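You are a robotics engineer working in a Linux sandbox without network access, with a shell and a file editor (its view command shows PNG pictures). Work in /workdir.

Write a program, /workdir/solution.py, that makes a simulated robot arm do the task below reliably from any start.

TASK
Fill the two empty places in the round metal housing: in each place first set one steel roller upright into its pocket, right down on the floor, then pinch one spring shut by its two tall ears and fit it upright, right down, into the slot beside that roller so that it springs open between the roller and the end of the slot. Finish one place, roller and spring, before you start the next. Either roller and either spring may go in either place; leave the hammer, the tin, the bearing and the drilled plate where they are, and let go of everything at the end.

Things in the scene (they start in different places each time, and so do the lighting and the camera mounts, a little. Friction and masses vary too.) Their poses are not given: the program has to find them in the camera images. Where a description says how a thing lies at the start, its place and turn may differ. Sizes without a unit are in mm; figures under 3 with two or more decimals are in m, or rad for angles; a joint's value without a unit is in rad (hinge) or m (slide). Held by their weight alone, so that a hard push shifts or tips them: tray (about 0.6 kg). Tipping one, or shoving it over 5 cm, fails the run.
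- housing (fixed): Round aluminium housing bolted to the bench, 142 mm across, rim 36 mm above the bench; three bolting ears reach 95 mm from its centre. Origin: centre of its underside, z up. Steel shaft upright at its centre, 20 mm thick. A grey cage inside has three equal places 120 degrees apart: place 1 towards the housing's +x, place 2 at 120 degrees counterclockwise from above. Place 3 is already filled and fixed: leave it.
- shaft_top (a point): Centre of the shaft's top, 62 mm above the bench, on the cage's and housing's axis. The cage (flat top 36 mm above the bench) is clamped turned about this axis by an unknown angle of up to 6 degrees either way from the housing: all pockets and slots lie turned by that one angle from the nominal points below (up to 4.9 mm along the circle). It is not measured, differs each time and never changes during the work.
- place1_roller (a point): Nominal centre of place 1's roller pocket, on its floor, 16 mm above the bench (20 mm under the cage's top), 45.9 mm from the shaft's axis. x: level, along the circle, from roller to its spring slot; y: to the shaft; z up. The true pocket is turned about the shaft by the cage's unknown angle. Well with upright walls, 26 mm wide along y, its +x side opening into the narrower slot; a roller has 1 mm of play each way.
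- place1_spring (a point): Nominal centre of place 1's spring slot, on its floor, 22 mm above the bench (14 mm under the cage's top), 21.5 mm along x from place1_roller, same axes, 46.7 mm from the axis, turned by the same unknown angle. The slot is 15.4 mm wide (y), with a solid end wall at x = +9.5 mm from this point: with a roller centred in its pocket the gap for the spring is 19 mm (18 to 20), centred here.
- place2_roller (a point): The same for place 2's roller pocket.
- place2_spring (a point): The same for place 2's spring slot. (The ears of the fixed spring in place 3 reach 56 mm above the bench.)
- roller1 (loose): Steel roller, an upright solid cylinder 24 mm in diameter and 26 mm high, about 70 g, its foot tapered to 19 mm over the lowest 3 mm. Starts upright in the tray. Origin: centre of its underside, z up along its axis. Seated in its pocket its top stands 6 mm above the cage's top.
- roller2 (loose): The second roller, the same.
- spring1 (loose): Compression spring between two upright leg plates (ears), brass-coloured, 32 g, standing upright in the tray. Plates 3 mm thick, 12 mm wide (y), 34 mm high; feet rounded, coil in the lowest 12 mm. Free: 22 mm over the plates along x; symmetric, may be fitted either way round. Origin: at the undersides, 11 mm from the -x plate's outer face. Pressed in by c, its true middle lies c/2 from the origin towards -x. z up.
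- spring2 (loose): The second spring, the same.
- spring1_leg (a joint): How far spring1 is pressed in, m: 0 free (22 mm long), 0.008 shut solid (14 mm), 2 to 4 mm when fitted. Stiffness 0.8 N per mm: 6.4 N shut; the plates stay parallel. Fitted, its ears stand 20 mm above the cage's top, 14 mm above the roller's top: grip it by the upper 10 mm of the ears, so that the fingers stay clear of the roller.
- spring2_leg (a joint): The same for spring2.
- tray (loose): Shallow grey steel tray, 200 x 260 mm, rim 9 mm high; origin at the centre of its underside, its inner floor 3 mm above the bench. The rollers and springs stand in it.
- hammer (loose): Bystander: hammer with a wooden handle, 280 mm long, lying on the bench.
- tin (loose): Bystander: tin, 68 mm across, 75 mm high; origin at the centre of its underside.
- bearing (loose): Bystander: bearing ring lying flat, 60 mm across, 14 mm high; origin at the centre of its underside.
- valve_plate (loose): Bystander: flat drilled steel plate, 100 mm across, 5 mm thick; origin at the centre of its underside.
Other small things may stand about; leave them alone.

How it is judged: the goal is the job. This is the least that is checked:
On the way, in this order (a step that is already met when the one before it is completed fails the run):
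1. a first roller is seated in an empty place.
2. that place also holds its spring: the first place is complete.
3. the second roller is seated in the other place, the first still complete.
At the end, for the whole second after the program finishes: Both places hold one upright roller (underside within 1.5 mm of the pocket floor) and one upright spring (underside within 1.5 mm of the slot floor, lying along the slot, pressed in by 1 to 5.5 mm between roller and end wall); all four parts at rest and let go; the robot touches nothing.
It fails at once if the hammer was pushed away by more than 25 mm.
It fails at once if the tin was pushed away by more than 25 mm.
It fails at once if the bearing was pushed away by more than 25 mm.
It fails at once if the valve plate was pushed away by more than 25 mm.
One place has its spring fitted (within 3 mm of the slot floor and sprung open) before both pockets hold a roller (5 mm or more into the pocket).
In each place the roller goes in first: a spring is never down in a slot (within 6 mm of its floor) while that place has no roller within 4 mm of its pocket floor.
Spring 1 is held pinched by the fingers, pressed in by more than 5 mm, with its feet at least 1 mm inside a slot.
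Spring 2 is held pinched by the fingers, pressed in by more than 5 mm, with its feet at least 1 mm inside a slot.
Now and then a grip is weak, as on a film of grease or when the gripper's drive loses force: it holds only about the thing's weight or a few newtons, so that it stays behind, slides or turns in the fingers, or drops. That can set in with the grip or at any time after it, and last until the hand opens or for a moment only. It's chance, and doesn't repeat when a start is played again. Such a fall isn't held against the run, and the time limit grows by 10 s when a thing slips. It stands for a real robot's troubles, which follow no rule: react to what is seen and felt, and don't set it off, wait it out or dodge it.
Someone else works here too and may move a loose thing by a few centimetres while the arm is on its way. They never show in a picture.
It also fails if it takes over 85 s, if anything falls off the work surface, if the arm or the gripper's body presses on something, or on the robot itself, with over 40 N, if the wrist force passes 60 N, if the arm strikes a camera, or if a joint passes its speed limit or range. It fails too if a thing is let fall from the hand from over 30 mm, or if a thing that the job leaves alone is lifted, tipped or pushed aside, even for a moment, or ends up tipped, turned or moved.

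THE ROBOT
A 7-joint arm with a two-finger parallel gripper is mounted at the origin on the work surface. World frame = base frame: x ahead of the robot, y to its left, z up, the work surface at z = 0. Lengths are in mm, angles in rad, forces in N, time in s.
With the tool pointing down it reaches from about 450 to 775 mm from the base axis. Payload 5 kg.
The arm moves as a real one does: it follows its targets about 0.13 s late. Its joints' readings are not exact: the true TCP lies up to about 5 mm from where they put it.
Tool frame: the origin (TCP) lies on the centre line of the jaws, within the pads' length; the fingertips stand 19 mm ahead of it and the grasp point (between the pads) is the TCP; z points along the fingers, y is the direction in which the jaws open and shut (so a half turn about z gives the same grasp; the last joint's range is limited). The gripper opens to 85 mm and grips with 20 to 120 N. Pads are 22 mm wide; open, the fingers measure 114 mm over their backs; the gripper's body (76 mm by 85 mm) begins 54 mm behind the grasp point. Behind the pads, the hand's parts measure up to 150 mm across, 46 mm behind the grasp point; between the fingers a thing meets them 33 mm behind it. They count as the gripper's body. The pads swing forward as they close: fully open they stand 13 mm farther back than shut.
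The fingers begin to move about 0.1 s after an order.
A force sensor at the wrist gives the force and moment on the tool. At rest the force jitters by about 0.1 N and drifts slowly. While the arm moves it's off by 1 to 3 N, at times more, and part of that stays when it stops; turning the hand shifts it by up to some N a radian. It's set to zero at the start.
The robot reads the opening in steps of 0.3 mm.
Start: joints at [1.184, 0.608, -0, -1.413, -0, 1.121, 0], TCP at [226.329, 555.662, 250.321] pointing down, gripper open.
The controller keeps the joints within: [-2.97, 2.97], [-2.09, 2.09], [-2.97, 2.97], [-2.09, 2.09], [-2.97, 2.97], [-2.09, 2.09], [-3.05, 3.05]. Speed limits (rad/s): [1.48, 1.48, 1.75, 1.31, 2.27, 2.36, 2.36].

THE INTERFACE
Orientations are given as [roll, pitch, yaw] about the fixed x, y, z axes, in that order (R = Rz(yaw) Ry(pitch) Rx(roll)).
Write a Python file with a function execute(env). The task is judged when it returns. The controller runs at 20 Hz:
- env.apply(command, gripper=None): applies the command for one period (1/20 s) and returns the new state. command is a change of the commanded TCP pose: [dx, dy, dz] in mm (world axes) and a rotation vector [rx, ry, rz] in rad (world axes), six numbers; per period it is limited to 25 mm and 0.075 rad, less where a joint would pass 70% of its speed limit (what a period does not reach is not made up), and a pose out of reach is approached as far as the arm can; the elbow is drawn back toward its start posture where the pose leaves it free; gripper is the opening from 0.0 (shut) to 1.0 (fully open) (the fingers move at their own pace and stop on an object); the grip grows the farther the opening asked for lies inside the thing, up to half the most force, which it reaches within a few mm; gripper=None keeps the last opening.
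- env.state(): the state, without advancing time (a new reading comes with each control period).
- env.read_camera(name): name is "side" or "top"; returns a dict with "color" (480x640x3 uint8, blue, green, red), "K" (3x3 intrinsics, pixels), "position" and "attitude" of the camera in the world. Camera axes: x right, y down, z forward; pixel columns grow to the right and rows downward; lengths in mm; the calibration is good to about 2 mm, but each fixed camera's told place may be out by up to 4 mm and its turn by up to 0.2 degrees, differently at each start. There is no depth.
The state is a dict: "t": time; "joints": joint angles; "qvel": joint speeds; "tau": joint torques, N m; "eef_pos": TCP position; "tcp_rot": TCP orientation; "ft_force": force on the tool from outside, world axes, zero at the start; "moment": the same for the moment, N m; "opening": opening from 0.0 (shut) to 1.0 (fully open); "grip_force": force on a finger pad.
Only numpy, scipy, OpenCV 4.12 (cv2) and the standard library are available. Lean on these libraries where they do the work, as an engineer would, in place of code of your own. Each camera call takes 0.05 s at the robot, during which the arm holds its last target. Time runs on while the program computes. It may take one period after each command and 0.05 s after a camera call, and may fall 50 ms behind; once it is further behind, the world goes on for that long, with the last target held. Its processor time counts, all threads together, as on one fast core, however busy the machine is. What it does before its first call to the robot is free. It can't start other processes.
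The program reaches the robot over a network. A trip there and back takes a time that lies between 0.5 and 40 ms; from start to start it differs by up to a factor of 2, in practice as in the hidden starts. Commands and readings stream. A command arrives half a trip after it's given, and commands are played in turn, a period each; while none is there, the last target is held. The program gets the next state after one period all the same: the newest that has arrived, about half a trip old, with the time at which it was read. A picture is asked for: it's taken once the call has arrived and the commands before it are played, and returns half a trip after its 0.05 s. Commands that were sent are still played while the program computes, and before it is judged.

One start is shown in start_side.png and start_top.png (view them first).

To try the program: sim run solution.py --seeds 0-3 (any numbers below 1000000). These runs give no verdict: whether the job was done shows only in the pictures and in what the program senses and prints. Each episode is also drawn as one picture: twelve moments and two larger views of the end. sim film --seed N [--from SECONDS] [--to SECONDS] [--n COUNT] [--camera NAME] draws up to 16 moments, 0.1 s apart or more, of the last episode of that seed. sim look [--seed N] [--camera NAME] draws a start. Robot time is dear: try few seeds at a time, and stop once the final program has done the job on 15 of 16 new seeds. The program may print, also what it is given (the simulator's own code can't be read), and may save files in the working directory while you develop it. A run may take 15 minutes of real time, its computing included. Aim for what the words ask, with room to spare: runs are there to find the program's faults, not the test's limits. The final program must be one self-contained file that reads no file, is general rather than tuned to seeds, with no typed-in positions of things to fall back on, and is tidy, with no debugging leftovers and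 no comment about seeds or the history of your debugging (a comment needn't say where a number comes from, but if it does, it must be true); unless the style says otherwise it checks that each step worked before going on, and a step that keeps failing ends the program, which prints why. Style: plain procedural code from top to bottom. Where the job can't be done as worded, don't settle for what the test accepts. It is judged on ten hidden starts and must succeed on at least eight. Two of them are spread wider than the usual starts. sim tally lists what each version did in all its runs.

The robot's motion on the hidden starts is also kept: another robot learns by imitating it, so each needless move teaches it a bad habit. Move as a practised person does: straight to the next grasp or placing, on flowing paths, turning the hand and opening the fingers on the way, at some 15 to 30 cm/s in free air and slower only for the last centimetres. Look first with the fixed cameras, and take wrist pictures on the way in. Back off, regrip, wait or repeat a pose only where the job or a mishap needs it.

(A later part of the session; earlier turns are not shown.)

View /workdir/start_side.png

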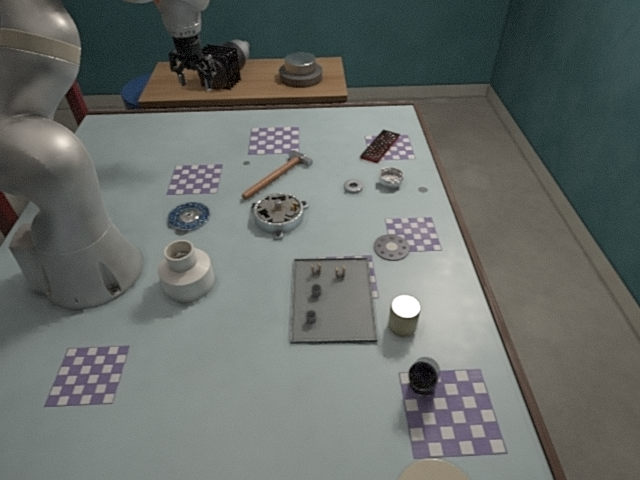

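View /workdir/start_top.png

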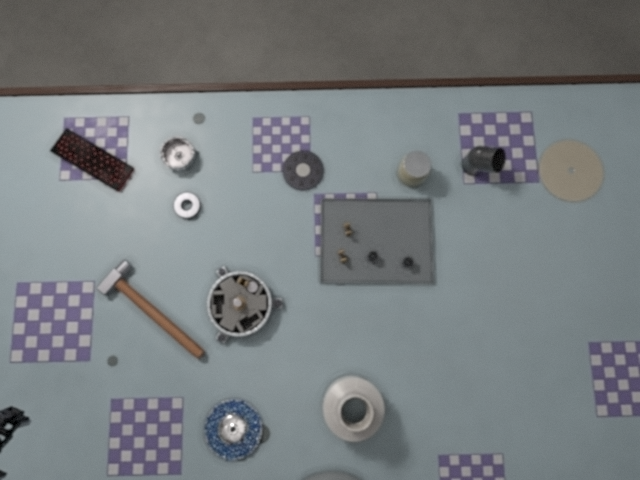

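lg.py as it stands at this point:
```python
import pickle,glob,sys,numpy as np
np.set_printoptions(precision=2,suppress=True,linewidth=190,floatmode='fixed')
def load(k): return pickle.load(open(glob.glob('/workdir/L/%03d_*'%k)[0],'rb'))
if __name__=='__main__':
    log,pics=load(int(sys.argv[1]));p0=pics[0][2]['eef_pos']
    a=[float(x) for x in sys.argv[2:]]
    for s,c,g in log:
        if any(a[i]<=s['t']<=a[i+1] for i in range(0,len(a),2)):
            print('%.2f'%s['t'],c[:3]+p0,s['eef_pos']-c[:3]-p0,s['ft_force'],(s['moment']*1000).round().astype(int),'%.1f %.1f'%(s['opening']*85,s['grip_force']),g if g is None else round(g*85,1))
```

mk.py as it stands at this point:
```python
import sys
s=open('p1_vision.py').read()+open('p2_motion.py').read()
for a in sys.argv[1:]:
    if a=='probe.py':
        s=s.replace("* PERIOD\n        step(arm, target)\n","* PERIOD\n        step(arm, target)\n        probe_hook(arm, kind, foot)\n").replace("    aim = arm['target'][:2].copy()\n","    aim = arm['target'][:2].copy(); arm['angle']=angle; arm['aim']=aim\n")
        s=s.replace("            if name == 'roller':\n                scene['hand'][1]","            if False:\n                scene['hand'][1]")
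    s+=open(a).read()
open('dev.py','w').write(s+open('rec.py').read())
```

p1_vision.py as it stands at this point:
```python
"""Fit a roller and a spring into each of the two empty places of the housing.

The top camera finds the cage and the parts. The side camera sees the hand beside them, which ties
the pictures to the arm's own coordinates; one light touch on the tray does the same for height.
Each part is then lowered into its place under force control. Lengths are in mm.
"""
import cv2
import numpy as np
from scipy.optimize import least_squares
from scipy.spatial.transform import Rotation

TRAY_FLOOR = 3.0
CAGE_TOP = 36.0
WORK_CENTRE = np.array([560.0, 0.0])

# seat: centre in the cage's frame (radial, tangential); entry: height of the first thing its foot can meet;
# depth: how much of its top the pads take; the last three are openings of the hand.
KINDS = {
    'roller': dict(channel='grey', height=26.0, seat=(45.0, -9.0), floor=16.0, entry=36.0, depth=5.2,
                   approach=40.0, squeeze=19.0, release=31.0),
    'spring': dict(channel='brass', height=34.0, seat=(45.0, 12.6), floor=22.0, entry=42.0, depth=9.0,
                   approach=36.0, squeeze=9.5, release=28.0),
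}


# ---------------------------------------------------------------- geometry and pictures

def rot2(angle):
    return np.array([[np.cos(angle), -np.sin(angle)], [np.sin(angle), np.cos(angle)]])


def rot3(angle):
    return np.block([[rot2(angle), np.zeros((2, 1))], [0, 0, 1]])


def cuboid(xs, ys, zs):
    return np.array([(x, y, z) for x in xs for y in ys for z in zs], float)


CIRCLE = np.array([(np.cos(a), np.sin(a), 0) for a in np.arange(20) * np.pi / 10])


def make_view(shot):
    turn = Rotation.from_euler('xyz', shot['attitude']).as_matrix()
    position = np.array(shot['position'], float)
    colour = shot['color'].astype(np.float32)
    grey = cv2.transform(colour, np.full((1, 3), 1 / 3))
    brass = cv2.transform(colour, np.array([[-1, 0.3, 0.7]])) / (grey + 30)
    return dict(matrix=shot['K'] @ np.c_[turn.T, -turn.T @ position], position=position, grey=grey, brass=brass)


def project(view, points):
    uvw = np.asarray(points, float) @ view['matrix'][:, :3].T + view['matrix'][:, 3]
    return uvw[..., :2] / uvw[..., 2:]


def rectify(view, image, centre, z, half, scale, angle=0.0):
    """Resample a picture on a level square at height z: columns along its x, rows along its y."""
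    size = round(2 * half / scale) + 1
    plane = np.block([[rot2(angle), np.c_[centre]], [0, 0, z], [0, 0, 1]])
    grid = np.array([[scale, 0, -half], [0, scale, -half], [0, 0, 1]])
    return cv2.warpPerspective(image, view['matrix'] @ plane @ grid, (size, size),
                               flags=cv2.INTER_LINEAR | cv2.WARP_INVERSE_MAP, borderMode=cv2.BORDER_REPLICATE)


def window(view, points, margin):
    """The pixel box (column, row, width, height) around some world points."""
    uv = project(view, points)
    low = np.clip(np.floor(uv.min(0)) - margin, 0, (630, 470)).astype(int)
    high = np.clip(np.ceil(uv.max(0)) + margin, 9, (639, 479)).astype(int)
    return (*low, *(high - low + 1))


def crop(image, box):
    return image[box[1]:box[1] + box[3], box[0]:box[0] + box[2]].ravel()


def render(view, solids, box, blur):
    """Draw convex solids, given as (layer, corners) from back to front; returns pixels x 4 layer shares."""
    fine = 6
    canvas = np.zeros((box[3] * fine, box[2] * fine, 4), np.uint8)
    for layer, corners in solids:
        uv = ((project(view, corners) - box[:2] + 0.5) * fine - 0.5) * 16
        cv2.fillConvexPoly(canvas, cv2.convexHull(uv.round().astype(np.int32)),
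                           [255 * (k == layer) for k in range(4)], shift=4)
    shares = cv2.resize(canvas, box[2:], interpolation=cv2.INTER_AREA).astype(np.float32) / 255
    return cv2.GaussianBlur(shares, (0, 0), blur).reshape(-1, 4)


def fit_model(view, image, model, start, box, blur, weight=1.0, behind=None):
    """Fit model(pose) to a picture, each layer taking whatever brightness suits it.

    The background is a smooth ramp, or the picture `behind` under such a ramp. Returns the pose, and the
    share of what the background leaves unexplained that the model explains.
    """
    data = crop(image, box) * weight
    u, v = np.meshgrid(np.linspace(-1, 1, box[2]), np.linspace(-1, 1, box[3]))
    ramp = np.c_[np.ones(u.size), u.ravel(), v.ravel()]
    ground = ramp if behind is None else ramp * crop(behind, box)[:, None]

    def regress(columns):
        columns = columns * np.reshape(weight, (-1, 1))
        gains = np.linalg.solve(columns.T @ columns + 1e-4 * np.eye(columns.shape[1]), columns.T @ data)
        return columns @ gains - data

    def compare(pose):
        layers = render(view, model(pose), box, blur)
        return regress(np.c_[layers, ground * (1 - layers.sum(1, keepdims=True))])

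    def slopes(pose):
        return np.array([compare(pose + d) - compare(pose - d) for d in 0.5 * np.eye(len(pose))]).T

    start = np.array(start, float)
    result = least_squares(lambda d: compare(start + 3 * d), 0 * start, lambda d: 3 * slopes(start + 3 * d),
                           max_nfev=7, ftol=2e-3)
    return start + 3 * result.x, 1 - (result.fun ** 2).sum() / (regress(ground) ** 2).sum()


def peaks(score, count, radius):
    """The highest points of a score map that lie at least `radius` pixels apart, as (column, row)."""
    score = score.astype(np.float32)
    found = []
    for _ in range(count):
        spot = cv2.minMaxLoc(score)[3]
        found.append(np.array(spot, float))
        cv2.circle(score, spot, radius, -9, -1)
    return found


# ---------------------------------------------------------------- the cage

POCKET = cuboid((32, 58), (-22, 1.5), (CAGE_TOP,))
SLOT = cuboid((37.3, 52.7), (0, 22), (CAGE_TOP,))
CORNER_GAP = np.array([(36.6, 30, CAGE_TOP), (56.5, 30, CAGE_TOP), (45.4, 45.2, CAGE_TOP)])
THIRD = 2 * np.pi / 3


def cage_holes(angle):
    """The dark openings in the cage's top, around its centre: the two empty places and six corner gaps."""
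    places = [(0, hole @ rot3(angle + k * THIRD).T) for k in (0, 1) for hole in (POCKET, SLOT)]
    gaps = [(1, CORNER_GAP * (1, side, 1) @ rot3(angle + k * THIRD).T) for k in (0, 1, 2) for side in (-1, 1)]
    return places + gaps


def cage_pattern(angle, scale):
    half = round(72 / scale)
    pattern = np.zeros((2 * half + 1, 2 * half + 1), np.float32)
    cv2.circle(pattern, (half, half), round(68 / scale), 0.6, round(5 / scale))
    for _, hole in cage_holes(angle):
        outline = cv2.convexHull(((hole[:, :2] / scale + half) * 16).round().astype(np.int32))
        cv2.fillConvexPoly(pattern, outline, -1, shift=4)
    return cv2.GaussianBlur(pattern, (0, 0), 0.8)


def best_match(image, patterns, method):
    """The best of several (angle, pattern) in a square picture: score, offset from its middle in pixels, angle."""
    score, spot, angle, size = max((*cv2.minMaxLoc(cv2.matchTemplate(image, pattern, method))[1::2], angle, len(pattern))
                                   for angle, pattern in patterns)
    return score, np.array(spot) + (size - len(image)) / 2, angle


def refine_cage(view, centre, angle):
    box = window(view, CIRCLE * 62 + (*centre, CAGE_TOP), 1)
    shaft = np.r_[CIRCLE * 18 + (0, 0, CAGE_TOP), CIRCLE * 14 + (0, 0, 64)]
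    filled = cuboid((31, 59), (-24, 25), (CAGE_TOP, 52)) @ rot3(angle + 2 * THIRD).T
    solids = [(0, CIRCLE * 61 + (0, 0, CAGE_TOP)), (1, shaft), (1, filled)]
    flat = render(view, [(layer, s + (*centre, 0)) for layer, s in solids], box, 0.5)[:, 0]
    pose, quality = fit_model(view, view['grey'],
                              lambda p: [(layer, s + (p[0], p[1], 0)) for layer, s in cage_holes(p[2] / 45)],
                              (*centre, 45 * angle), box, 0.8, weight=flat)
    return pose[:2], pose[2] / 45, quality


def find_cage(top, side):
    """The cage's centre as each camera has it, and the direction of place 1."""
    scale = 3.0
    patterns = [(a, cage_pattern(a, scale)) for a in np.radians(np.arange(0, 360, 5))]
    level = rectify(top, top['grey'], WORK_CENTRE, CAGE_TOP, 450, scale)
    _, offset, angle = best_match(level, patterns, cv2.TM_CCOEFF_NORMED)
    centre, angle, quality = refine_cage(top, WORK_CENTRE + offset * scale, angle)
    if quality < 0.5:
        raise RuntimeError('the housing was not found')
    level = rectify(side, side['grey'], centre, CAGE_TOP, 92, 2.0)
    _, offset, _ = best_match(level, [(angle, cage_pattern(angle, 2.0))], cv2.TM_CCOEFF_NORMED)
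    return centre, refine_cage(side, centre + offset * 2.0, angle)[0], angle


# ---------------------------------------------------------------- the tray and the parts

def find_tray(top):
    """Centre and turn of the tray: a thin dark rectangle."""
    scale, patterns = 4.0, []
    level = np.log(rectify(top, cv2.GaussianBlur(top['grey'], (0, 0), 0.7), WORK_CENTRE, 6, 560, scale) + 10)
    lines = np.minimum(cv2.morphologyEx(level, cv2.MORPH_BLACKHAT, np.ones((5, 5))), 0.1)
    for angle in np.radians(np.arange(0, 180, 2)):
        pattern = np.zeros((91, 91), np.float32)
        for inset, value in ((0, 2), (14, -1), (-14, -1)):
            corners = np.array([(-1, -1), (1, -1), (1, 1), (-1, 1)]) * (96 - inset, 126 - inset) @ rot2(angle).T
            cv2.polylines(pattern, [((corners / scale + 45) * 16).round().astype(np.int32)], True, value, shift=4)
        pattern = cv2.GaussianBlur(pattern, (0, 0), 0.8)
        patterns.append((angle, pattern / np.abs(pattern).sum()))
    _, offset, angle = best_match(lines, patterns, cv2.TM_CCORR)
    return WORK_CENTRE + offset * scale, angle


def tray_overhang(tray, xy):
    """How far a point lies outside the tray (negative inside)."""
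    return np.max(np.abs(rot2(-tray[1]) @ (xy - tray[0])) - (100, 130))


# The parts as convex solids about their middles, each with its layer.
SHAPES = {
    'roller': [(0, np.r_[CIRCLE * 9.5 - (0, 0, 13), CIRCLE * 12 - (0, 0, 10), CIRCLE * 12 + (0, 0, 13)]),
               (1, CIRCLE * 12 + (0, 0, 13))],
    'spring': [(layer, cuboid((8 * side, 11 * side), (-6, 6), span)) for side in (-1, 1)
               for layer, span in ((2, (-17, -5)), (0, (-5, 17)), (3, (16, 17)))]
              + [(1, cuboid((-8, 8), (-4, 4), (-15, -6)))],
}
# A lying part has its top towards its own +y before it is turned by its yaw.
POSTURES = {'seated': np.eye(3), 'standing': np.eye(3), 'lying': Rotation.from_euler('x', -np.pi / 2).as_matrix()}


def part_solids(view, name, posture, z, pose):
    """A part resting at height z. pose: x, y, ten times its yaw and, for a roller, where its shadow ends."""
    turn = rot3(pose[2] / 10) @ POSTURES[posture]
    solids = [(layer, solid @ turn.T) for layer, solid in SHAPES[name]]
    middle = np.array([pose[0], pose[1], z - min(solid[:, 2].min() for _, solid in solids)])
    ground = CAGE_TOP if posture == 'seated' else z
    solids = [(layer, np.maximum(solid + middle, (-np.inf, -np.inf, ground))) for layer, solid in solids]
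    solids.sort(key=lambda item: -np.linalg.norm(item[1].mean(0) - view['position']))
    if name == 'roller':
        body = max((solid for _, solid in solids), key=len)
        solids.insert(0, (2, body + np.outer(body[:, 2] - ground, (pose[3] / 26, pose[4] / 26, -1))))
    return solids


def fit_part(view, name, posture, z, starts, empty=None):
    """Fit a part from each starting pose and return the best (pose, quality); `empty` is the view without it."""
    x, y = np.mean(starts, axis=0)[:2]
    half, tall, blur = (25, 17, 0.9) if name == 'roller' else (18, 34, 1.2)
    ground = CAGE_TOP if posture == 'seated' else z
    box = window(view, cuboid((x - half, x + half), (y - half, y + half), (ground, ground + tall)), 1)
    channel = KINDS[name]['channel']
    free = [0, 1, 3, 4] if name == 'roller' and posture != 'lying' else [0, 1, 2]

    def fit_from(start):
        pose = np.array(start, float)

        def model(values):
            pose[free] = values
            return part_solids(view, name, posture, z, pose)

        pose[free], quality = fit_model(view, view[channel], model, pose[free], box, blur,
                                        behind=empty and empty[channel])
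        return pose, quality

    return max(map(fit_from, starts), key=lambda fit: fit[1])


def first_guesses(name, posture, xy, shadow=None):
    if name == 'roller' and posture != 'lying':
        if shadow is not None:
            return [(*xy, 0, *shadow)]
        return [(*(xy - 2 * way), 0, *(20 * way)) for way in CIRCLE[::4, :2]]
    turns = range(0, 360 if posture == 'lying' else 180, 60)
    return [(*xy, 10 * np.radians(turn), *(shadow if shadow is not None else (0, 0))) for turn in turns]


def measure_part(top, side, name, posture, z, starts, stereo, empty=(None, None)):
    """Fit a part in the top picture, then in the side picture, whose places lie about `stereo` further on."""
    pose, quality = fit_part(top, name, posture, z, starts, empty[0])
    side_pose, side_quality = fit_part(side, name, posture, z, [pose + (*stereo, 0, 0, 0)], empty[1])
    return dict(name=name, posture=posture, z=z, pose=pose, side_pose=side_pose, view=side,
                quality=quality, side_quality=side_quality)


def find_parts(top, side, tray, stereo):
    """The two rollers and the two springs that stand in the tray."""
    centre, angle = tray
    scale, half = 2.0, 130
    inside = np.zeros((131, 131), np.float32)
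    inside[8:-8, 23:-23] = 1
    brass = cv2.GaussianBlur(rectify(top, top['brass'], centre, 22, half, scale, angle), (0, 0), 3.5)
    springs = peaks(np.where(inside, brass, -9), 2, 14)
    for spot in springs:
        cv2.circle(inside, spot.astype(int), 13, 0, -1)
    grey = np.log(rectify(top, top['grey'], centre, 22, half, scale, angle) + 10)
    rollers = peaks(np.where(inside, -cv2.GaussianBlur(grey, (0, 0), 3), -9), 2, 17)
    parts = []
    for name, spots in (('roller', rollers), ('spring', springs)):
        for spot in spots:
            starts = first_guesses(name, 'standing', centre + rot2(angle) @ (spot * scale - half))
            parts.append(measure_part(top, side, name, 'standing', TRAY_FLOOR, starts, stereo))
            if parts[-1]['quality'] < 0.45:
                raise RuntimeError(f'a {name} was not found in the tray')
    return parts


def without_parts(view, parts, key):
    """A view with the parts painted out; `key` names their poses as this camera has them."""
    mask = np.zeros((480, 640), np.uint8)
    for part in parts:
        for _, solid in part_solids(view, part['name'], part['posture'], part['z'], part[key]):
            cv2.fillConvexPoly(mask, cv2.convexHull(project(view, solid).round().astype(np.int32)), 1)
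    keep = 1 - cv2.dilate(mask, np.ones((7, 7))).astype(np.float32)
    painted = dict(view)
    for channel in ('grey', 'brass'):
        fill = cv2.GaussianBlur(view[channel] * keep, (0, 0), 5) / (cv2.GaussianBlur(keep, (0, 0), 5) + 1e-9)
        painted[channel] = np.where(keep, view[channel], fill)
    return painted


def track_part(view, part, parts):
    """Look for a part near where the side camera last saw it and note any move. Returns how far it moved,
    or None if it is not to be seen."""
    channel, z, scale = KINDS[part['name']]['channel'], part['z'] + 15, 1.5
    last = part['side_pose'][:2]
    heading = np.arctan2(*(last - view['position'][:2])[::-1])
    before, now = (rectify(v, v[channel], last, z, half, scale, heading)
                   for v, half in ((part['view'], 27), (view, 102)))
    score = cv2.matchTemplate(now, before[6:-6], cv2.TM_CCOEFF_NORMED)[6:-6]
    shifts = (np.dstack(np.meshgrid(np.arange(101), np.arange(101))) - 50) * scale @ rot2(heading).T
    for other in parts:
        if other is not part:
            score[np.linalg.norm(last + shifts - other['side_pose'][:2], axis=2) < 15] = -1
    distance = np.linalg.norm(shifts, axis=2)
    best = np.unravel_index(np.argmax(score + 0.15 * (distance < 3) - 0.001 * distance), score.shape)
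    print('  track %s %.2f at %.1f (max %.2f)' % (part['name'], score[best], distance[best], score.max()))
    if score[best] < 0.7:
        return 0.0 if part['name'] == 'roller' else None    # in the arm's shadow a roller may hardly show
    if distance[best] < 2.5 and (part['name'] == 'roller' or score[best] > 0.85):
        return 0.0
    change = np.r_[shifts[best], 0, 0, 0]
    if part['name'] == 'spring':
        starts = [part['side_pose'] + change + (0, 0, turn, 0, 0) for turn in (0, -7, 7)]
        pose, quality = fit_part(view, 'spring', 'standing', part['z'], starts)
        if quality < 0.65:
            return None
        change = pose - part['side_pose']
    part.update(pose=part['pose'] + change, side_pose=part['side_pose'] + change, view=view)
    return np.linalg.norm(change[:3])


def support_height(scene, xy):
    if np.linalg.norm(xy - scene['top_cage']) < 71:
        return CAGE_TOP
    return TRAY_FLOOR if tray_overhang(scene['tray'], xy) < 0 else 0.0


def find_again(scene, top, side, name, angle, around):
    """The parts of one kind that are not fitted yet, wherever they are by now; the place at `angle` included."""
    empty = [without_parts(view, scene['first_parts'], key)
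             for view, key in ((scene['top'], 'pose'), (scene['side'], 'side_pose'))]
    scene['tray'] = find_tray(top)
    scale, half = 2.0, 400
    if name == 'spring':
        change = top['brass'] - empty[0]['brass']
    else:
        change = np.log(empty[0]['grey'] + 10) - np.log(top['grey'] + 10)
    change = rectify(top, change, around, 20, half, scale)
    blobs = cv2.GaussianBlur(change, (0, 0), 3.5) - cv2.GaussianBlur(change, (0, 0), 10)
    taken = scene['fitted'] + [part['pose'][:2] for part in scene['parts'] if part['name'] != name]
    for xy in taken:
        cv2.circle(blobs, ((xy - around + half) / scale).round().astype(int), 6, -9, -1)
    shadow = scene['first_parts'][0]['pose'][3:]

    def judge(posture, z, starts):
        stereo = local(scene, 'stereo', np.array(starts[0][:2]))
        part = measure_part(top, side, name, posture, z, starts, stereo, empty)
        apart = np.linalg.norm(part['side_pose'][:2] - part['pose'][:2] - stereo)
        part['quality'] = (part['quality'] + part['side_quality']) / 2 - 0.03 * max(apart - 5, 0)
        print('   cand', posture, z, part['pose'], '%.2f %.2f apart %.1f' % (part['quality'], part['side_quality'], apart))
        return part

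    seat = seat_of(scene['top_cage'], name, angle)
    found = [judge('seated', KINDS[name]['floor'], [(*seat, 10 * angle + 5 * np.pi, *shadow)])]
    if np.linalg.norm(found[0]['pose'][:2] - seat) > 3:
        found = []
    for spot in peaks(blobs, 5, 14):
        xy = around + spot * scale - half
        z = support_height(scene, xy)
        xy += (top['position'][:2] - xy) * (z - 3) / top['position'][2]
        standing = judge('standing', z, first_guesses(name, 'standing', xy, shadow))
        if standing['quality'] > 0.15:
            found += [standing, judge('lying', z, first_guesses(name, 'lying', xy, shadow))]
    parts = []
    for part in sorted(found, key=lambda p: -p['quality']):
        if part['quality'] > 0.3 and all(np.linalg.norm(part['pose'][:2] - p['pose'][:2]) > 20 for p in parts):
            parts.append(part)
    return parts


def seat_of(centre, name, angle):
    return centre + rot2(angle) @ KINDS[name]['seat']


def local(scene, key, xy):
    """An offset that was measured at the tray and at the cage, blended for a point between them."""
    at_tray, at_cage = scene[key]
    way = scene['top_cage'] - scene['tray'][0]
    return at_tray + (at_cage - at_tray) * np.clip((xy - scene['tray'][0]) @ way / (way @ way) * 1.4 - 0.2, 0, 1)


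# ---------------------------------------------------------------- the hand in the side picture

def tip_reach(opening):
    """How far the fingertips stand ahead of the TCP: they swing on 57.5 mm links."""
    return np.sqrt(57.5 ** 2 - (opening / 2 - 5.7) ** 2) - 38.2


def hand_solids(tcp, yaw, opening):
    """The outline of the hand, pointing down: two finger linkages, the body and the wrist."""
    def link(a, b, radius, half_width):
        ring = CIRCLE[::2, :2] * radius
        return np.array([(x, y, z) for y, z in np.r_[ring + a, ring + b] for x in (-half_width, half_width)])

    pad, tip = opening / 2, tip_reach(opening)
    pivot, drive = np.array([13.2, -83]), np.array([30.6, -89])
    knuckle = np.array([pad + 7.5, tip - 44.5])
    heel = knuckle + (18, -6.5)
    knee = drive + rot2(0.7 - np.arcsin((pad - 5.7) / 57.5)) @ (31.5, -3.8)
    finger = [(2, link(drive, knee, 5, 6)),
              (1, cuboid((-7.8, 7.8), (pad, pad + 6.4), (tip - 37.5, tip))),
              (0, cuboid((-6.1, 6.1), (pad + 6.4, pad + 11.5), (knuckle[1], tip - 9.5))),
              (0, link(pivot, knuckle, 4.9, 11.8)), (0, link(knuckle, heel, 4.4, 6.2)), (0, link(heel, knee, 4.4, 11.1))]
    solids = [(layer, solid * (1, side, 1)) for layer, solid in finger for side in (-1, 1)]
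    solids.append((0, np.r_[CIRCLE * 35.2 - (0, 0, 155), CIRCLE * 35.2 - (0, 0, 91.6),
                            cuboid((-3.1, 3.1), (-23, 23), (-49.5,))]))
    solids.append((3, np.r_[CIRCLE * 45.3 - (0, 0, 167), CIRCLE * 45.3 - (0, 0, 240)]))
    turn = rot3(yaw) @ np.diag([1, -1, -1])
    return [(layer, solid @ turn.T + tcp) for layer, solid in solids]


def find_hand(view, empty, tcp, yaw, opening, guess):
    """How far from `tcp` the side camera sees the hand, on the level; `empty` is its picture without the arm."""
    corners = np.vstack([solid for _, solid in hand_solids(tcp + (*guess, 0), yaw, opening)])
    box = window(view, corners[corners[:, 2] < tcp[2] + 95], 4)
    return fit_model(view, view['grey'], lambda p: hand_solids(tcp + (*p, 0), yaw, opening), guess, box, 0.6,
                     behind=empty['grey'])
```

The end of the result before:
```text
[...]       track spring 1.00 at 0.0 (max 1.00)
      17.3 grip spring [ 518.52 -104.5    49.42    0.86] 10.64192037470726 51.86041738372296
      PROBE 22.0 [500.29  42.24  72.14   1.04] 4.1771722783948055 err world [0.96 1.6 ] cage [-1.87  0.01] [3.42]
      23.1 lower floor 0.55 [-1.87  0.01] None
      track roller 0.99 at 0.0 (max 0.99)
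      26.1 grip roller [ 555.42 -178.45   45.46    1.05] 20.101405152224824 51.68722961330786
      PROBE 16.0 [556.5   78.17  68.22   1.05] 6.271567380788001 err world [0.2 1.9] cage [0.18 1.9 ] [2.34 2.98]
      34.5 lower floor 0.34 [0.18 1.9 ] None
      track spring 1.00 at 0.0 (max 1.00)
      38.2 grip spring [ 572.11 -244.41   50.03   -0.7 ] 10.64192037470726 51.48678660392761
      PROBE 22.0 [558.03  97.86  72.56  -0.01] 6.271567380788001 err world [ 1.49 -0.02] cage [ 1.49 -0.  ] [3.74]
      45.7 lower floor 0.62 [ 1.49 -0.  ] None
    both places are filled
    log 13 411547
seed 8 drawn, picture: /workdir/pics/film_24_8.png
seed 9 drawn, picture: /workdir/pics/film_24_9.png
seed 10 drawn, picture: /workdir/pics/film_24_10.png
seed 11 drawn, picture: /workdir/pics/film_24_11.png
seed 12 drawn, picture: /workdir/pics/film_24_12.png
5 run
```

```bash
cd /workdir; python3 lg.py 12 5.7 6.4 31.2 34.2| cut -c1-130; python3 lg.py 11 29.2 31 | awk 'NR%2' | cut -c1-130;  python3 lg.py 11 37 38.2 | cut -c1-130; python3 lg.py 9 32.3 33.2| cut -c1-130
```

```bash
cd /workdir; cat > reg.py <<'E'
import numpy as np
np.set_printoptions(precision=2,suppress=True)
# (kind, pick xy, pick yaw, place yaw, cage angle, err world)
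import re
txt=open('r1.txt').read()+'''
grip roller [ 637.78 -193.26   46.      1.57]
PROBE 16.0 [519.83 114.43  67.9    1.57] 5.454571739971749 err world [0.74 2.01]
grip spring [617.64 -60.49  50.01   2.24]
PROBE 22.0 [535.21 126.8   72.44   2.31] 5.454571739971749 err world [ 0.2  -0.22]
grip roller [ 596.44 -158.31   45.68    2.3 ]
PROBE 16.0 [515.89 194.83  68.21   2.3 ] 7.548966842364944 err world [-1.51  2.95]
grip spring [ 544.32 -154.83   49.66   -0.05]
PROBE 22.0 [497.25 199.8   72.34   1.27] 7.548966842364944 err world [0.45 1.43]
grip roller [ 523.44 -243.98   45.42    1.57]
PROBE 16.0 [524.58  46.62  67.87   1.57] 4.6173211083025905 err world [0.31 1.41]
grip spring [ 526.69 -139.33   49.52    1.34]
PROBE 22.0 [545.66  41.98  72.43   1.48] 4.6173211083025905 err world [-0.11 -1.18]
grip roller [ 522.41 -304.33   45.6     1.47]
PROBE 16.0 [581.82 101.86  68.39   1.47] 6.711716210695785 err world [-0.35  2.19]
grip spring [ 471.66 -189.15   49.28    1.5 ]
PROBE 22.0 [571.21 118.38  72.67   0.43] 6.711716210695785 err world [-1.98 -0.93]
'''
A=[];y=[];K=[]
f=lambda s:np.array(s.split(),float)
for l in txt.splitlines():
    m=re.search(r'grip (roller|spring) \[(.*?)\]',l)
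    if m: k=m[1];pk=f(m[2])
    m=re.search(r'PROBE \S+ \[(.*?)\] (\S+) err world \[(.*?)\]',l)
    if m:
        pl=f(m[1]);a=float(m[2]);e=f(m[3]);u=lambda t:np.array([np.cos(t),np.sin(t)])
        for d,w in ([(u(pl[3]),'pad'),(u(pl[3]+np.pi/2),'jaw')] if k=='roller' else [(u(a),'pad')]):
            g=-(d@u(pl[3]))*u(pk[3]);nad=(pk[:2]-(405,0))/1200
            A.append(np.r_[d,g*(k=='roller'),g*(k=='spring'),g@nad*(k=='roller'),g@nad*(k=='spring'),d@u(a),d@u(a+np.pi/2)]);y.append(d@e);K.append(k+w)
A=np.array(A);y=np.array(y);K=np.array(K)
for cols in ([0,1],[0,1,2,3,4,5],[0,1,6,7],[0,1,3,5],range(8),range(10)):
    B=A[:,list(cols)];c=np.linalg.lstsq(B,y)[0];r=y-B@c
    print(list(cols),c,'+-',r.std()*np.sqrt(np.diag(np.linalg.inv(B.T@B))),{str(k):round(float(np.sqrt((r[K==k]**2).mean())),2) for k in set(K)})
E
python3 reg.py
```

```text
5.74 [ 611.83 -105.89   45.71] [ 0.12 -0.02  0.25] [-2.15  0.25  8.53] [ 41 384 -18] 20.1 52.0 None
5.79 [ 611.83 -105.89   45.71] [ 0.11 -0.02  0.25] [-2.16  0.14  8.69] [ 48 378  -2] 20.1 52.0 None
5.84 [ 611.83 -105.89   45.96] [ 0.13 -0.02 -0.01] [-0.25 -0.04  3.25] [ 13 -39 -12] 20.1 52.1 None
5.89 [ 611.83 -105.89   47.62] [ 0.10 -0.00 -1.69] [-0.18  0.04  3.19] [ 8  8 -2] 20.1 52.2 None
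5.94 [ 611.83 -105.89   51.71] [-0.00  0.01 -5.53] [ 0.02  0.16 -1.12] [ -7 -13  -7] 22.8 10.2 None
5.99 [ 611.83 -105.89   51.71] [-0.12  0.03 -4.27] [-0.85  0.35 -0.78] [ 0 62  1] 23.1 6.2 None
6.04 [ 611.83 -105.89   51.71] [-0.05  0.01 -2.37] [0.08 0.44 0.59] [ 4 15  2] 23.1 2.8 None
6.09 [ 611.83 -105.89   51.71] [ 0.09 -0.02 -1.07] [ 0.88 -0.26  2.06] [  -5 -143  -13] 20.1 0.8 None
6.14 [ 611.83 -105.89   51.71] [ 0.09 -0.01 -0.45] [-0.26 -0.19 -0.28] [  7  -7 -11] 18.9 0.0 None
6.19 [ 611.83 -105.89   51.71] [ 0.04 -0.01 -0.21] [-0.26 -0.48 -0.08] [ 5  2 -6] 18.9 0.0 24.2
6.24 [ 611.83 -105.89   51.71] [ 0.03 -0.01 -0.09] [-0.56  0.12 -0.16] [ 2 -6  5] 18.9 0.0 29.5
6.29 [ 611.83 -105.89   51.71] [ 0.02 -0.00 -0.04] [-0.42 -0.13 -0.13] [-3 -2  5] 22.5 0.0 34.7
6.34 [ 611.83 -105.89   51.71] [ 0.01  0.00 -0.01] [-0.25 -0.05  0.02] [-6 -5  4] 27.8 0.0 40.0
6.39 [ 611.83 -105.89   51.71] [ 0.01  0.00 -0.01] [-0.35  0.13 -0.04] [-5  2 -5] 32.8 0.0 None
31.21 [ 579.39 -154.49   47.48] [ 0.09 -0.00 -1.61] [-1.66  0.78  7.52] [103 312 -20] 20.1 51.9 None
31.26 [ 579.39 -154.49   51.58] [ 0.03  0.02 -5.44] [-0.32  0.03 -1.47] [-12 -15 -12] 20.1 51.3 None
31.31 [ 579.39 -154.49   58.48] [ -0.11   0.05 -11.13] [-0.16  0.20 -2.23] [-16 -15   2] 20.1 51.3 None
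31.36 [ 579.39 -154.49   67.83] [ -0.20   0.06 -17.46] [ 0.69  0.62 -2.78] [-4 -4 14] 20.1 51.3 None
31.41 [ 579.40 -154.43   78.58] [ -0.24   0.01 -22.95] [-0.10 -0.10 -2.29] [  2 -10 -21] 20.1 51.3 None
31.46 [ 579.45 -153.82   89.58] [ -0.25  -0.60 -26.48] [-0.15  0.29 -2.25] [  3 -12 -16] 20.1 51.3 None
31.51 [ 579.61 -152.04  100.31] [ -0.30  -2.30 -28.05] [-1.00 -1.34 -1.41] [ -9 -13 -20] 20.1 51.3 None
31.56 [ 579.91 -148.59  109.59] [ -0.45  -5.27 -27.24] [-1.17 -1.35 -1.43] [-35  -7  -2] 20.1 51.3 None
31.61 [ 580.34 -143.11  116.42] [ -0.66  -9.42 -23.84] [ 0.29 -1.63 -0.36] [-71  10  -2] 20.1 51.3 None
31.66 [ 580.85 -135.48  120.43] [ -0.86 -14.43 -18.40] [ 0.10 -0.85  0.77] [-72   2  -3] 20.1 51.2 None
31.71 [ 581.35 -125.76  122.02] [ -0.95 -19.82 -12.18] [ 0.48 -1.38  0.77] [-93   7  -4] 22.5 12.9 None
31.76 [ 581.35 -125.76  122.02] [ -0.52 -13.58  -6.57] [-0.30 -0.73  1.24] [-44   8   4] 23.1 6.8 None
31.81 [ 581.35 -125.76  122.02] [-0.05 -7.11 -3.13] [0.27 1.89 1.16] [156 -31  -8] 20.4 38.3 None
31.86 [ 581.35 -125.76  122.02] [ 0.08 -3.20 -1.43] [ 0.18  2.13 -0.04] [103 -20  -7] 19.8 42.2 None
31.91 [ 581.35 -125.76  122.02] [ 0.08 -1.40 -0.64] [-0.07  0.64 -0.34] [50 -7 -5] 19.8 42.2 None
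31.96 [ 581.34 -125.95  122.03] [ 0.05 -0.43 -0.31] [ 0.16  0.08 -0.52] [30  5  3] 19.8 42.2 None
32.01 [ 581.29 -127.16  122.04] [ 0.08  1.09 -0.17] [ 0.22  0.07 -0.95] [33 19  7] 19.8 42.2 None
32.06 [ 581.15 -130.02  122.07] [ 0.17  3.78 -0.12] [-0.05  0.34 -1.23] [28  3  1] 19.8 42.2 None
32.11 [ 580.90 -134.55  122.13] [ 0.38  7.50 -0.15] [-0.29  0.96 -0.76] [ 73 -23  -2] 19.8 42.2 None
32.16 [ 580.55 -140.11  122.21] [ 0.65 11.03 -0.18] [ 0.03  1.07 -0.91] [80 -7  0] 19.8 42.2 None
32.21 [ 580.14 -145.68  122.30] [ 0.88 13.20 -0.22] [-0.50  0.59 -0.89] [ 50 -18 -10] 19.8 42.2 None
32.26 [ 579.77 -150.22  122.17] [ 0.98 13.24 -0.01] [-0.34  0.22 -1.14] [ 27 -19 -10] 19.8 42.2 None
32.31 [ 579.52 -153.09  120.74] [ 0.90 11.20  1.44] [-0.10 -0.37 -0.66] [-18  -9  -3] 19.8 42.2 None
32.36 [ 579.41 -154.31  117.08] [0.69 7.83 4.86] [-0.67 -1.32 -0.34] [-54  -6 -12] 19.8 42.2 None
32.41 [ 579.39 -154.49  110.83] [0.47 4.44 9.97] [-0.65 -1.12  0.57] [-73 -12 -26] 19.8 42.2 None
32.46 [ 579.39 -154.49  102.35] [ 0.34  2.15 15.73] [-0.06 -1.00  0.95] [-64  -2  -8] 19.8 42.2 None
32.51 [ 579.39 -154.49   92.58] [ 0.30  0.92 20.76] [-0.28 -0.37  1.08] [-50  -9 -15] 19.8 42.2 None
32.56 [ 579.39 -154.49   82.58] [ 0.27  0.38 23.94] [-0.37 -1.04  1.09] [-28 -15  -3] 19.8 42.2 None
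32.61 [ 579.39 -154.49   72.70] [ 0.27  0.12 25.56] [-0.61 -0.52  0.59] [-14 -18  -3] 19.8 42.2 None
32.66 [ 579.39 -154.49   63.90] [ 0.23  0.03 25.19] [-0.43  0.26 -0.40] [-19 -26  -9] 19.8 42.2 None
32.71 [ 579.39 -154.49   57.17] [ 0.16  0.00 22.51] [ 0.14  0.05 -1.62] [-18 -21 -12] 19.8 42.2 None
32.76 [ 579.39 -154.49   53.00] [ 0.07  0.00 17.86] [-0.47  0.07 -2.29] [  0 -13 -15] 19.8 42.2 None
32.81 [ 579.39 -154.49   51.15] [-0.06  0.03 12.23] [ 0.20 -0.57 -2.70] [-2 -4 -1] 19.8 42.2 None
32.86 [ 579.39 -154.49   50.78] [-0.12  0.05  7.12] [ 0.28 -0.07 -2.74] [ -9 -20 -19] 19.8 42.2 None
32.91 [ 579.39 -154.49   50.78] [-0.20  0.06  3.53] [ 0.27 -0.22 -1.93] [ -9  -7 -10] 19.8 42.2 None
32.96 [ 579.39 -154.49   50.28] [-0.19  0.06  2.12] [-0.39 -0.41 -1.33] [ -4 -14 -25] 19.8 42.2 None
33.01 [ 579.39 -154.49   49.78] [-0.14  0.05  1.63] [-0.08 -0.32 -0.88] [ -7 -15  -2] 19.8 42.2 None
33.06 [ 579.39 -154.49   49.28] [-0.07  0.02  1.47] [-0.40 -0.24 -0.97] [ -9 -20 -10] 19.8 42.2 None
33.11 [ 579.39 -154.49   48.78] [-0.05  0.02  1.40] [-0.36 -0.08 -0.85] [  0   4 -19] 19.8 42.2 None
33.16 [ 579.39 -154.49   48.28] [-0.04  0.02  1.36] [-0.77 -0.23 -0.56] [ 10 -12 -11] 19.8 42.2 None
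33.21 [ 579.39 -154.49   47.78] [-0.03  0.02  1.35] [-0.39 -0.17 -0.69] [-10  -9 -23] 19.8 42.2 None
33.26 [ 579.39 -154.49   47.28] [-0.02  0.02  1.34] [-0.68 -0.19 -0.57] [ -3 -34 -24] 19.8 42.2 None
33.31 [ 579.39 -154.49   46.78] [-0.03  0.01  1.34] [-0.69 -0.07  0.21] [-52   4  -9] 19.8 42.3 None
33.36 [ 579.39 -154.49   46.28] [ 0.02 -0.06  1.45] [-3.27 -0.84 11.28] [-231  466  -22] 19.8 43.8 None
33.41 [ 579.39 -154.49   48.53] [ 0.10 -0.16 -1.06] [-5.17 -0.46 21.66] [-113 1026  -22] 19.8 45.4 None
33.46 [ 579.39 -154.49   48.53] [ 0.09 -0.16 -0.92] [-3.89 -0.18 13.37] [-54 682 -21] 19.8 44.7 22.6
33.51 [ 579.39 -154.49   48.53] [ 0.09 -0.09 -0.58] [-0.62  0.14  0.53] [ 34 -26 -20] 19.8 42.7 25.4
33.56 [ 579.39 -154.49   48.53] [ 0.03 -0.02 -0.34] [-0.36  0.02 -0.76] [  1  -9 -19] 22.2 11.0 28.2
33.61 [ 579.39 -154.49   48.53] [ 0.00  0.00 -0.18] [-0.20 -0.07  0.36] [ -8 -14  -5] 24.8 0.0 31.0
33.66 [ 579.39 -154.49   48.53] [ 0.01  0.00 -0.07] [-0.20 -0.05  0.07] [  8 -10   2] 27.8 0.0 None
33.71 [ 579.39 -154.49   48.53] [ 0.01  0.00 -0.03] [-0.08 -0.08 -0.01] [-1 -1  1] 30.4 0.0 None
33.76 [ 579.39 -154.49   47.83] [0.00 0.01 0.68] [-0.01 -0.08 -0.05] [10  1  2] 31.0 0.0 None
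33.81 [ 579.39 -154.49   47.13] [ 0.03 -0.01  1.28] [-0.12 -0.23  0.18] [  5  -3 -12] 31.0 0.0 None
33.86 [ 579.39 -154.49   46.43] [ 0.03 -0.01  1.62] [ 0.18 -0.23  0.19] [  6 -16 -11] 31.0 0.0 None
33.91 [ 579.39 -154.49   45.73] [0.02 0.00 1.77] [ 0.26 -0.15  0.21] [-6 -1 -1] 31.0 0.0 None
33.96 [ 579.39 -154.49   45.58] [ 0.02 -0.00  1.30] [-0.03 -0.67  0.27] [-16  -3  -1] 31.0 0.0 None
34.01 [ 579.39 -154.49   45.58] [-0.01  0.01  0.72] [ 0.22 -0.18  0.04] [ 2 -7  2] 31.0 0.0 28.6
34.06 [ 579.39 -154.49   45.58] [-0.03  0.02  0.34] [-0.11 -0.40  0.15] [-3 -9 -9] 31.0 0.0 26.2
34.11 [ 579.39 -154.49   45.58] [-0.01  0.02  0.16] [-0.09 -0.32  0.46] [-10 -18   8] 29.0 0.0 23.8
34.16 [ 579.39 -154.49   45.58] [-0.01  0.01  0.07] [-0.26 -0.24  0.36] [-25  -7   1] 26.6 0.0 21.4
29.20 [ 566.70 -208.86   45.58] [ 0.12 -0.05  0.25] [-2.54  0.41  9.31] [131 343   6] 20.1 51.9 None
29.30 [ 566.70 -208.86   45.83] [ 0.10 -0.05  0.00] [-2.37  0.49  9.22] [122 332   5] 20.1 52.0 None
29.40 [ 566.70 -208.86   51.58] [ 0.01 -0.01 -5.45] [-0.77 -0.13 -1.50] [  8 -13  12] 20.1 51.2 None
29.50 [ 566.70 -208.86   67.83] [ -0.21   0.08 -17.47] [-0.45  0.03 -2.58] [-7 -8  8] 20.1 51.2 None
29.60 [ 566.73 -208.17   89.58] [ -0.23  -0.59 -26.50] [-0.26 -0.36 -2.62] [-13 -14   7] 20.1 51.2 None
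29.70 [ 566.87 -202.87  109.49] [ -0.15  -5.32 -27.15] [ 0.04 -0.55 -1.33] [-36 -10  -7] 20.1 51.2 None
29.80 [ 567.01 -189.70  120.12] [ -0.00 -14.51 -18.16] [ 0.07 -0.54  0.91] [-98  -9  -3] 20.1 51.2 None
29.90 [ 566.59 -168.53  121.84] [  0.62 -25.00  -6.62] [ 0.73 -1.38  1.36] [-110   -9    5] 20.1 51.2 None
30.00 [ 564.99 -142.42  121.84] [  1.94 -32.81  -1.51] [ 0.45 -0.51  0.26] [-87 -11   4] 20.1 51.2 None
30.10 [ 562.06 -115.65  121.84] [  3.64 -35.52  -0.33] [-0.32 -0.32 -0.50] [-33 -29  -3] 20.1 51.2 None
30.20 [557.89 -89.42 121.84] [  5.36 -35.54  -0.09] [-0.92 -0.11 -0.71] [ -7 -33   3] 20.1 51.2 None
30.30 [552.51 -63.79 121.84] [  7.02 -34.89  -0.04] [-0.38  0.49 -0.36] [  0 -30  -4] 20.1 51.2 None
30.40 [545.98 -38.80 121.84] [  8.61 -34.06  -0.02] [ 0.83  0.57 -1.10] [ 15 -27  -2] 20.1 51.2 None
30.50 [538.33 -14.51 121.84] [ 10.13 -33.12  -0.02] [-0.99  0.92 -1.47] [ -9 -23  17] 20.1 51.2 None
30.60 [529.63   9.03 121.84] [ 11.58 -32.12  -0.02] [-0.12  0.71 -0.96] [  1 -18   4] 20.1 51.2 None
30.70 [519.90  31.77 121.84] [ 12.97 -31.06  -0.02] [-0.13 -0.04 -0.48] [ -5 -16  -5] 20.1 51.2 None
30.80 [509.23  53.68 121.84] [ 14.28 -29.91  -0.01] [-0.74 -0.33 -1.41] [ 17 -13  -1] 20.1 51.2 None
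30.90 [498.33  73.54 121.76] [ 14.87 -27.62   0.08] [ 0.86 -0.28 -0.29] [23 -4 -2] 20.1 51.2 None
31.00 [489.32  88.43 118.77] [ 13.17 -22.13   2.88] [-0.28  0.39  0.07] [55 14 -1] 20.1 51.2 None
37.00 [482.62 100.78  66.14] [-0.02 -0.02  1.44] [-0.52 -0.33 -0.94] [ -4  -6 -12] 19.5 30.4 None
37.05 [482.62 100.78  65.34] [-0.02 -0.02  1.82] [-0.39  0.23 -0.85] [-1 -9  4] 19.5 30.4 None
37.10 [482.62 100.78  64.54] [-0.02 -0.02  2.00] [-0.39  0.13 -0.60] [-1 -7 -4] 19.5 30.4 None
37.15 [482.62 100.78  63.74] [-0.02 -0.02  2.09] [-0.53 -0.18 -0.39] [  4 -13  20] 19.5 30.4 None
37.20 [482.62 100.78  62.94] [-0.02 -0.03  2.12] [-0.05  0.26 -0.71] [-9 -4  3] 19.5 30.4 None
37.25 [482.62 100.78  62.14] [-0.03 -0.01  2.14] [-0.37  0.11 -0.46] [0 3 2] 19.5 30.4 None
37.30 [482.62 100.78  61.34] [-0.03 -0.01  2.14] [-0.23  0.12 -0.37] [ -1 -16  16] 19.5 30.4 None
37.35 [482.62 100.78  60.54] [-0.04 -0.00  2.15] [-0.24  0.10 -0.19] [ 0 -6  6] 19.5 30.4 None
37.40 [482.62 100.78  59.74] [-0.03 -0.00  2.15] [-0.19  0.33 -0.37] [-8 -7  2] 19.5 30.4 None
37.45 [482.62 100.78  59.44] [0.13 0.03 1.86] [-3.59 -0.37 27.85] [-196  740    1] 19.5 36.7 None
37.50 [482.33 100.70  61.13] [ 0.59  0.14 -0.18] [-6.88 -1.24 45.57] [-350 1462    8] 19.5 40.9 None
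37.55 [482.04 100.63  60.77] [0.91 0.21 0.21] [-6.48 -1.16 40.65] [-312 1361  -13] 19.5 41.0 None
37.60 [481.74 100.57  60.80] [1.04 0.24 0.38] [-4.30 -0.31 29.80] [-181  884   11] 19.5 38.7 None
37.65 [481.45 100.51  61.01] [1.19 0.26 0.24] [-1.90  0.31 25.85] [-56 363   5] 19.5 37.8 None
37.70 [481.26 100.48  61.08] [1.23 0.26 0.25] [ 0.35  0.82 20.98] [  60 -129    9] 19.5 36.9 None
37.75 [481.32 100.51  61.15] [1.02 0.20 0.26] [ 2.13  0.93 16.83] [ 153 -559   21] 19.5 35.9 None
37.80 [481.61 100.59  61.24] [0.60 0.11 0.23] [ 2.35  0.81 14.29] [ 120 -570   -1] 19.5 35.2 None
37.85 [481.89 100.65  61.30] [0.17 0.01 0.21] [ 1.81  0.57 13.00] [  74 -514   12] 19.5 34.8 None
37.90 [482.15 100.69  61.33] [-0.04 -0.02  0.20] [ 1.37  0.47 11.65] [  41 -412   10] 19.5 34.4 None
37.95 [482.15 100.69  61.33] [0.06 0.00 0.22] [ 0.26 -0.01 10.84] [  -8 -190    8] 19.5 34.2 22.4
38.00 [482.15 100.69  61.33] [0.13 0.02 0.22] [-0.45 -0.07 10.97] [-35  15  -5] 19.5 34.2 25.3
38.05 [482.15 100.69  61.33] [0.12 0.02 0.17] [0.03 0.21 4.72] [ -15 -100    7] 21.9 8.2 28.1
38.10 [482.15 100.69  61.33] [0.08 0.02 0.10] [-0.67  0.22  0.14] [-9 -3  7] 24.8 0.0 31.0
38.15 [482.15 100.69  61.33] [-0.01  0.00  0.03] [-0.41  0.16  0.57] [-7 -9  4] 27.8 0.0 None
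38.20 [482.15 100.69  61.33] [-0.02 -0.00  0.00] [-0.42  0.13  0.37] [ -4 -15   7] 30.4 0.0 None
32.31 [541.41  54.82  79.81] [-0.05 -0.02  2.05] [ 0.83 -0.33 -0.76] [ -4 -11  14] 20.1 51.6 None
32.36 [541.41  54.82  79.01] [-0.04 -0.01  2.11] [ 0.82  0.40 -0.48] [ 9  0 12] 20.1 51.6 None
32.41 [541.41  54.82  78.51] [-0.03 -0.01  1.83] [ 0.60 -0.38 -0.85] [-5 -7 14] 20.1 51.6 None
32.46 [541.41  54.82  78.01] [-0.03 -0.00  1.60] [ 0.29 -0.25 -1.09] [ 4 -1  2] 20.1 51.6 None
32.51 [541.41  54.82  77.51] [-0.04 -0.00  1.45] [-0.26  0.03 -1.00] [-8  1  1] 20.1 51.6 None
32.56 [541.41  54.82  77.01] [-0.04 -0.00  1.39] [-0.26  0.30  1.32] [79 29 -2] 20.1 51.9 None
32.61 [541.41  54.82  76.51] [0.04 0.05 1.46] [-0.44  1.35  7.65] [248 224 -10] 20.1 52.6 None
32.66 [541.29  54.95  77.79] [ 0.26 -0.00 -0.18] [-1.28  2.31 13.73] [400 410 -24] 20.1 53.3 None
32.71 [541.08  55.16  77.42] [ 0.49 -0.14  0.08] [-1.02  1.77 11.91] [307 392 -19] 20.1 53.2 None
32.76 [540.88  55.31  77.32] [ 0.59 -0.25  0.30] [-0.37  0.70  9.53] [196 243 -10] 20.1 52.8 None
32.81 [540.75  55.42  77.43] [ 0.64 -0.25  0.22] [0.35 0.68 9.24] [178  73  -7] 20.1 52.8 None
32.86 [540.71  55.51  77.47] [ 0.57 -0.20  0.19] [0.90 0.67 8.51] [139 -78  16] 20.1 52.8 None
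32.91 [540.75  55.58  77.48] [ 0.44 -0.17  0.21] [1.26 0.30 7.98] [  82 -183    1] 20.1 52.7 None
32.96 [540.84  55.62  77.50] [ 0.30 -0.13  0.21] [1.32 0.18 7.67] [  30 -227    6] 20.1 52.6 None
33.01 [540.95  55.64  77.53] [ 0.16 -0.07  0.21] [1.09 0.19 7.31] [  -4 -192    7] 20.1 52.6 None
33.06 [541.05  55.64  77.55] [ 0.06 -0.03  0.19] [ 0.91 -0.07  7.08] [-46 -89  17] 20.1 52.6 None
33.11 [541.05  55.64  77.55] [ 0.10 -0.01  0.19] [ 0.74 -0.10  6.75] [-73 -18   7] 20.1 52.5 None
33.16 [541.06  55.67  77.56] [ 0.12 -0.03  0.18] [ 0.61 -0.16  6.60] [-94  31   8] 20.1 52.5 None
```

```text
[0, 1] [0.74 1.32] +- [0.3  0.29] {'springpad': 1.83, 'rollerpad': 1.26, 'rollerjaw': 0.84}
[0, 1, 2, 3, 4, 5] [ 1.01  0.85  0.86 -1.48  0.2   1.11] +- [0.27 0.56 0.77 0.64 0.56 0.56] {'springpad': 1.38, 'rollerpad': 0.8, 'rollerjaw': 0.83}
[0, 1, 6, 7] [ 0.85  0.89  7.04 -4.72] +- [0.26 0.39 2.59 2.05] {'springpad': 1.44, 'rollerpad': 1.0, 'rollerjaw': 0.83}
[0, 1, 3, 5] [ 0.88  0.76 -1.59  1.02] +- [0.23 0.5  0.59 0.53] {'springpad': 1.39, 'rollerpad': 0.85, 'rollerjaw': 0.83}
[0, 1, 2, 3, 4, 5, 6, 7] [ 0.99  0.87  1.84 -2.59  0.44  0.62 -6.7  -2.61] +- [0.27 0.55 1.17 1.19 0.65 0.92 6.04 3.99] {'springpad': 1.37, 'rollerpad': 0.74, 'rollerjaw': 0.83}
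[0, 1, 2, 3, 4, 5, 6, 7, 8, 9] [ 0.94  0.63  2.04 -2.85  0.16  0.56 -6.93 -2.78 -0.32  0.37] +- [0.26 0.54 1.15 1.14 0.64 0.88 5.76 3.8  0.2  0.28] {'springpad': 1.32, 'rollerpad': 0.75, 'rollerjaw': 0.72}
```

```bash
cd /workdir; cat >> reg.py <<'E'
from lg import load
exec(open('p1_vision.py').read().replace('def render','def render'))
PP=[]
for k in (9,10,12,11,13,8,7):
    log,pics=load(k);v=make_view(pics[0][1]);s=make_view(pics[1][1])
    c,cs,a=find_cage(v,s);P=find_parts(v,s,find_tray(v),cs-c)
    m=np.mean([p['side_pose'][:2]-p['pose'][:2] for p in P],0);PP.append((P,m,cs-c))
F=[];i=-1;n=0
for l in txt.splitlines():
    m=re.search(r'grip (roller|spring) \[(.*?)\]',l)
    if m: k=m[1];pk=f(m[2])
    m=re.search(r'PROBE \S+ \[(.*?)\] (\S+) err world \[(.*?)\]',l)
    if m:
        P,st,sc=PP[n//4];n+=1
        p=min(P,key=lambda p:np.linalg.norm(p['pose'][:2]-pk[:2]));dd=p['side_pose'][:2]-p['pose'][:2]-st
        pl=f(m[1]);a=float(m[2]);e=f(m[3])
        for d in ([u(pl[3]),u(pl[3]+np.pi/2)] if k=='roller' else [u(a)]):
            g=-(d@u(pl[3]))*u(pk[3]);F.append([g@dd*(k=='roller'),g@dd*(k=='spring'),g@(st-sc),d@(st-sc)])
        if k=='spring': print('in-hand pick frame %.2f'%(-(u(a)@(e-(.9,.8)))*(u(a)@u(pl[3]))),'side-top %.2f'%(dd@u(pk[3])),'yaw',pk[3],'dyaw %.1f'%(5.73*(p['side_pose'][2]-p['pose'][2])),pk[:2],'q %.2f'%p['quality'])
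A=np.c_[A,F]
for cols in ([0,1,10,11],[0,1,2,3,4,5,10,11],[0,1,10,11,12,13],[0,1,8,9,10,11]):
    B=A[:,list(cols)];c=np.linalg.lstsq(B,y)[0];r=y-B@c
    print(list(cols),c,'+-',r.std()*np.sqrt(np.diag(np.linalg.inv(B.T@B))),{str(k):round(float(np.sqrt((r[K==k]**2).mean())),2) for k in set(K)})
E
OMP_NUM_THREADS=1 python3 reg.py | tail -18
```

```text
in-hand pick frame -0.39 side-top 1.63 yaw 1.56 dyaw -0.1 [ 535.52 -285.35] q 0.87
in-hand pick frame -1.10 side-top 2.74 yaw 1.14 dyaw -0.2 [ 479.87 -329.17] q 0.93
in-hand pick frame 2.95 side-top 2.14 yaw 1.12 dyaw -1.2 [ 473.09 -286.38] q 0.93
in-hand pick frame 2.03 side-top 1.19 yaw 0.39 dyaw 2.1 [ 382.47 -332.87] q 0.96
in-hand pick frame 0.38 side-top 4.00 yaw 1.35 dyaw -4.1 [ 554.02 -197.53] q 0.91
in-hand pick frame 0.27 side-top -1.03 yaw -0.05 dyaw -1.2 [ 648.91 -176.51] q 0.93
in-hand pick frame -0.41 side-top 3.08 yaw 1.91 dyaw 0.5 [ 555.50 -142.96] q 0.92
in-hand pick frame -2.35 side-top -2.85 yaw -0.86 dyaw 7.8 [ 606.87 -169.19] q 0.88
in-hand pick frame -0.72 side-top -0.09 yaw 0.86 dyaw -2.6 [ 518.52 -104.50] q 0.93
in-hand pick frame -0.60 side-top -2.92 yaw -0.7 dyaw 2.2 [ 572.11 -244.41] q 0.92
in-hand pick frame 0.28 side-top 3.36 yaw 2.24 dyaw 13.4 [617.64 -60.49] q 0.92
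in-hand pick frame -0.47 side-top -0.55 yaw -0.05 dyaw 1.2 [ 544.32 -154.83] q 0.94
in-hand pick frame 2.07 side-top 2.51 yaw 1.34 dyaw -10.2 [ 526.69 -139.33] q 0.95
in-hand pick frame 3.34 side-top 2.67 yaw 1.5 dyaw -3.8 [ 471.66 -189.15] q 0.91
[0, 1, 10, 11] [0.88 1.14 0.38 0.41] +- [0.25 0.37 0.16 0.14] {'springpad': 1.43, 'rollerpad': 0.98, 'rollerjaw': 0.82}
[0, 1, 2, 3, 4, 5, 10, 11] [ 1.02  0.87  1.00 -1.63  0.55  0.06 -0.07  0.37] +- [0.27 0.55 0.89 0.86 0.64 1.17 0.25 0.36] {'springpad': 1.35, 'rollerpad': 0.8, 'rollerjaw': 0.83}
[0, 1, 10, 11, 12, 13] [0.66 0.93 0.38 0.42 0.03 0.49] +- [0.24 0.34 0.14 0.13 0.22 0.20] {'springpad': 1.27, 'rollerpad': 0.73, 'rollerjaw': 0.85}
[0, 1, 8, 9, 10, 11] [ 0.86  1.04 -0.30  0.45  0.42  0.46] +- [0.24 0.37 0.22 0.30 0.16 0.15] {'springpad': 1.33, 'rollerpad': 0.99, 'rollerjaw': 0.75}
```

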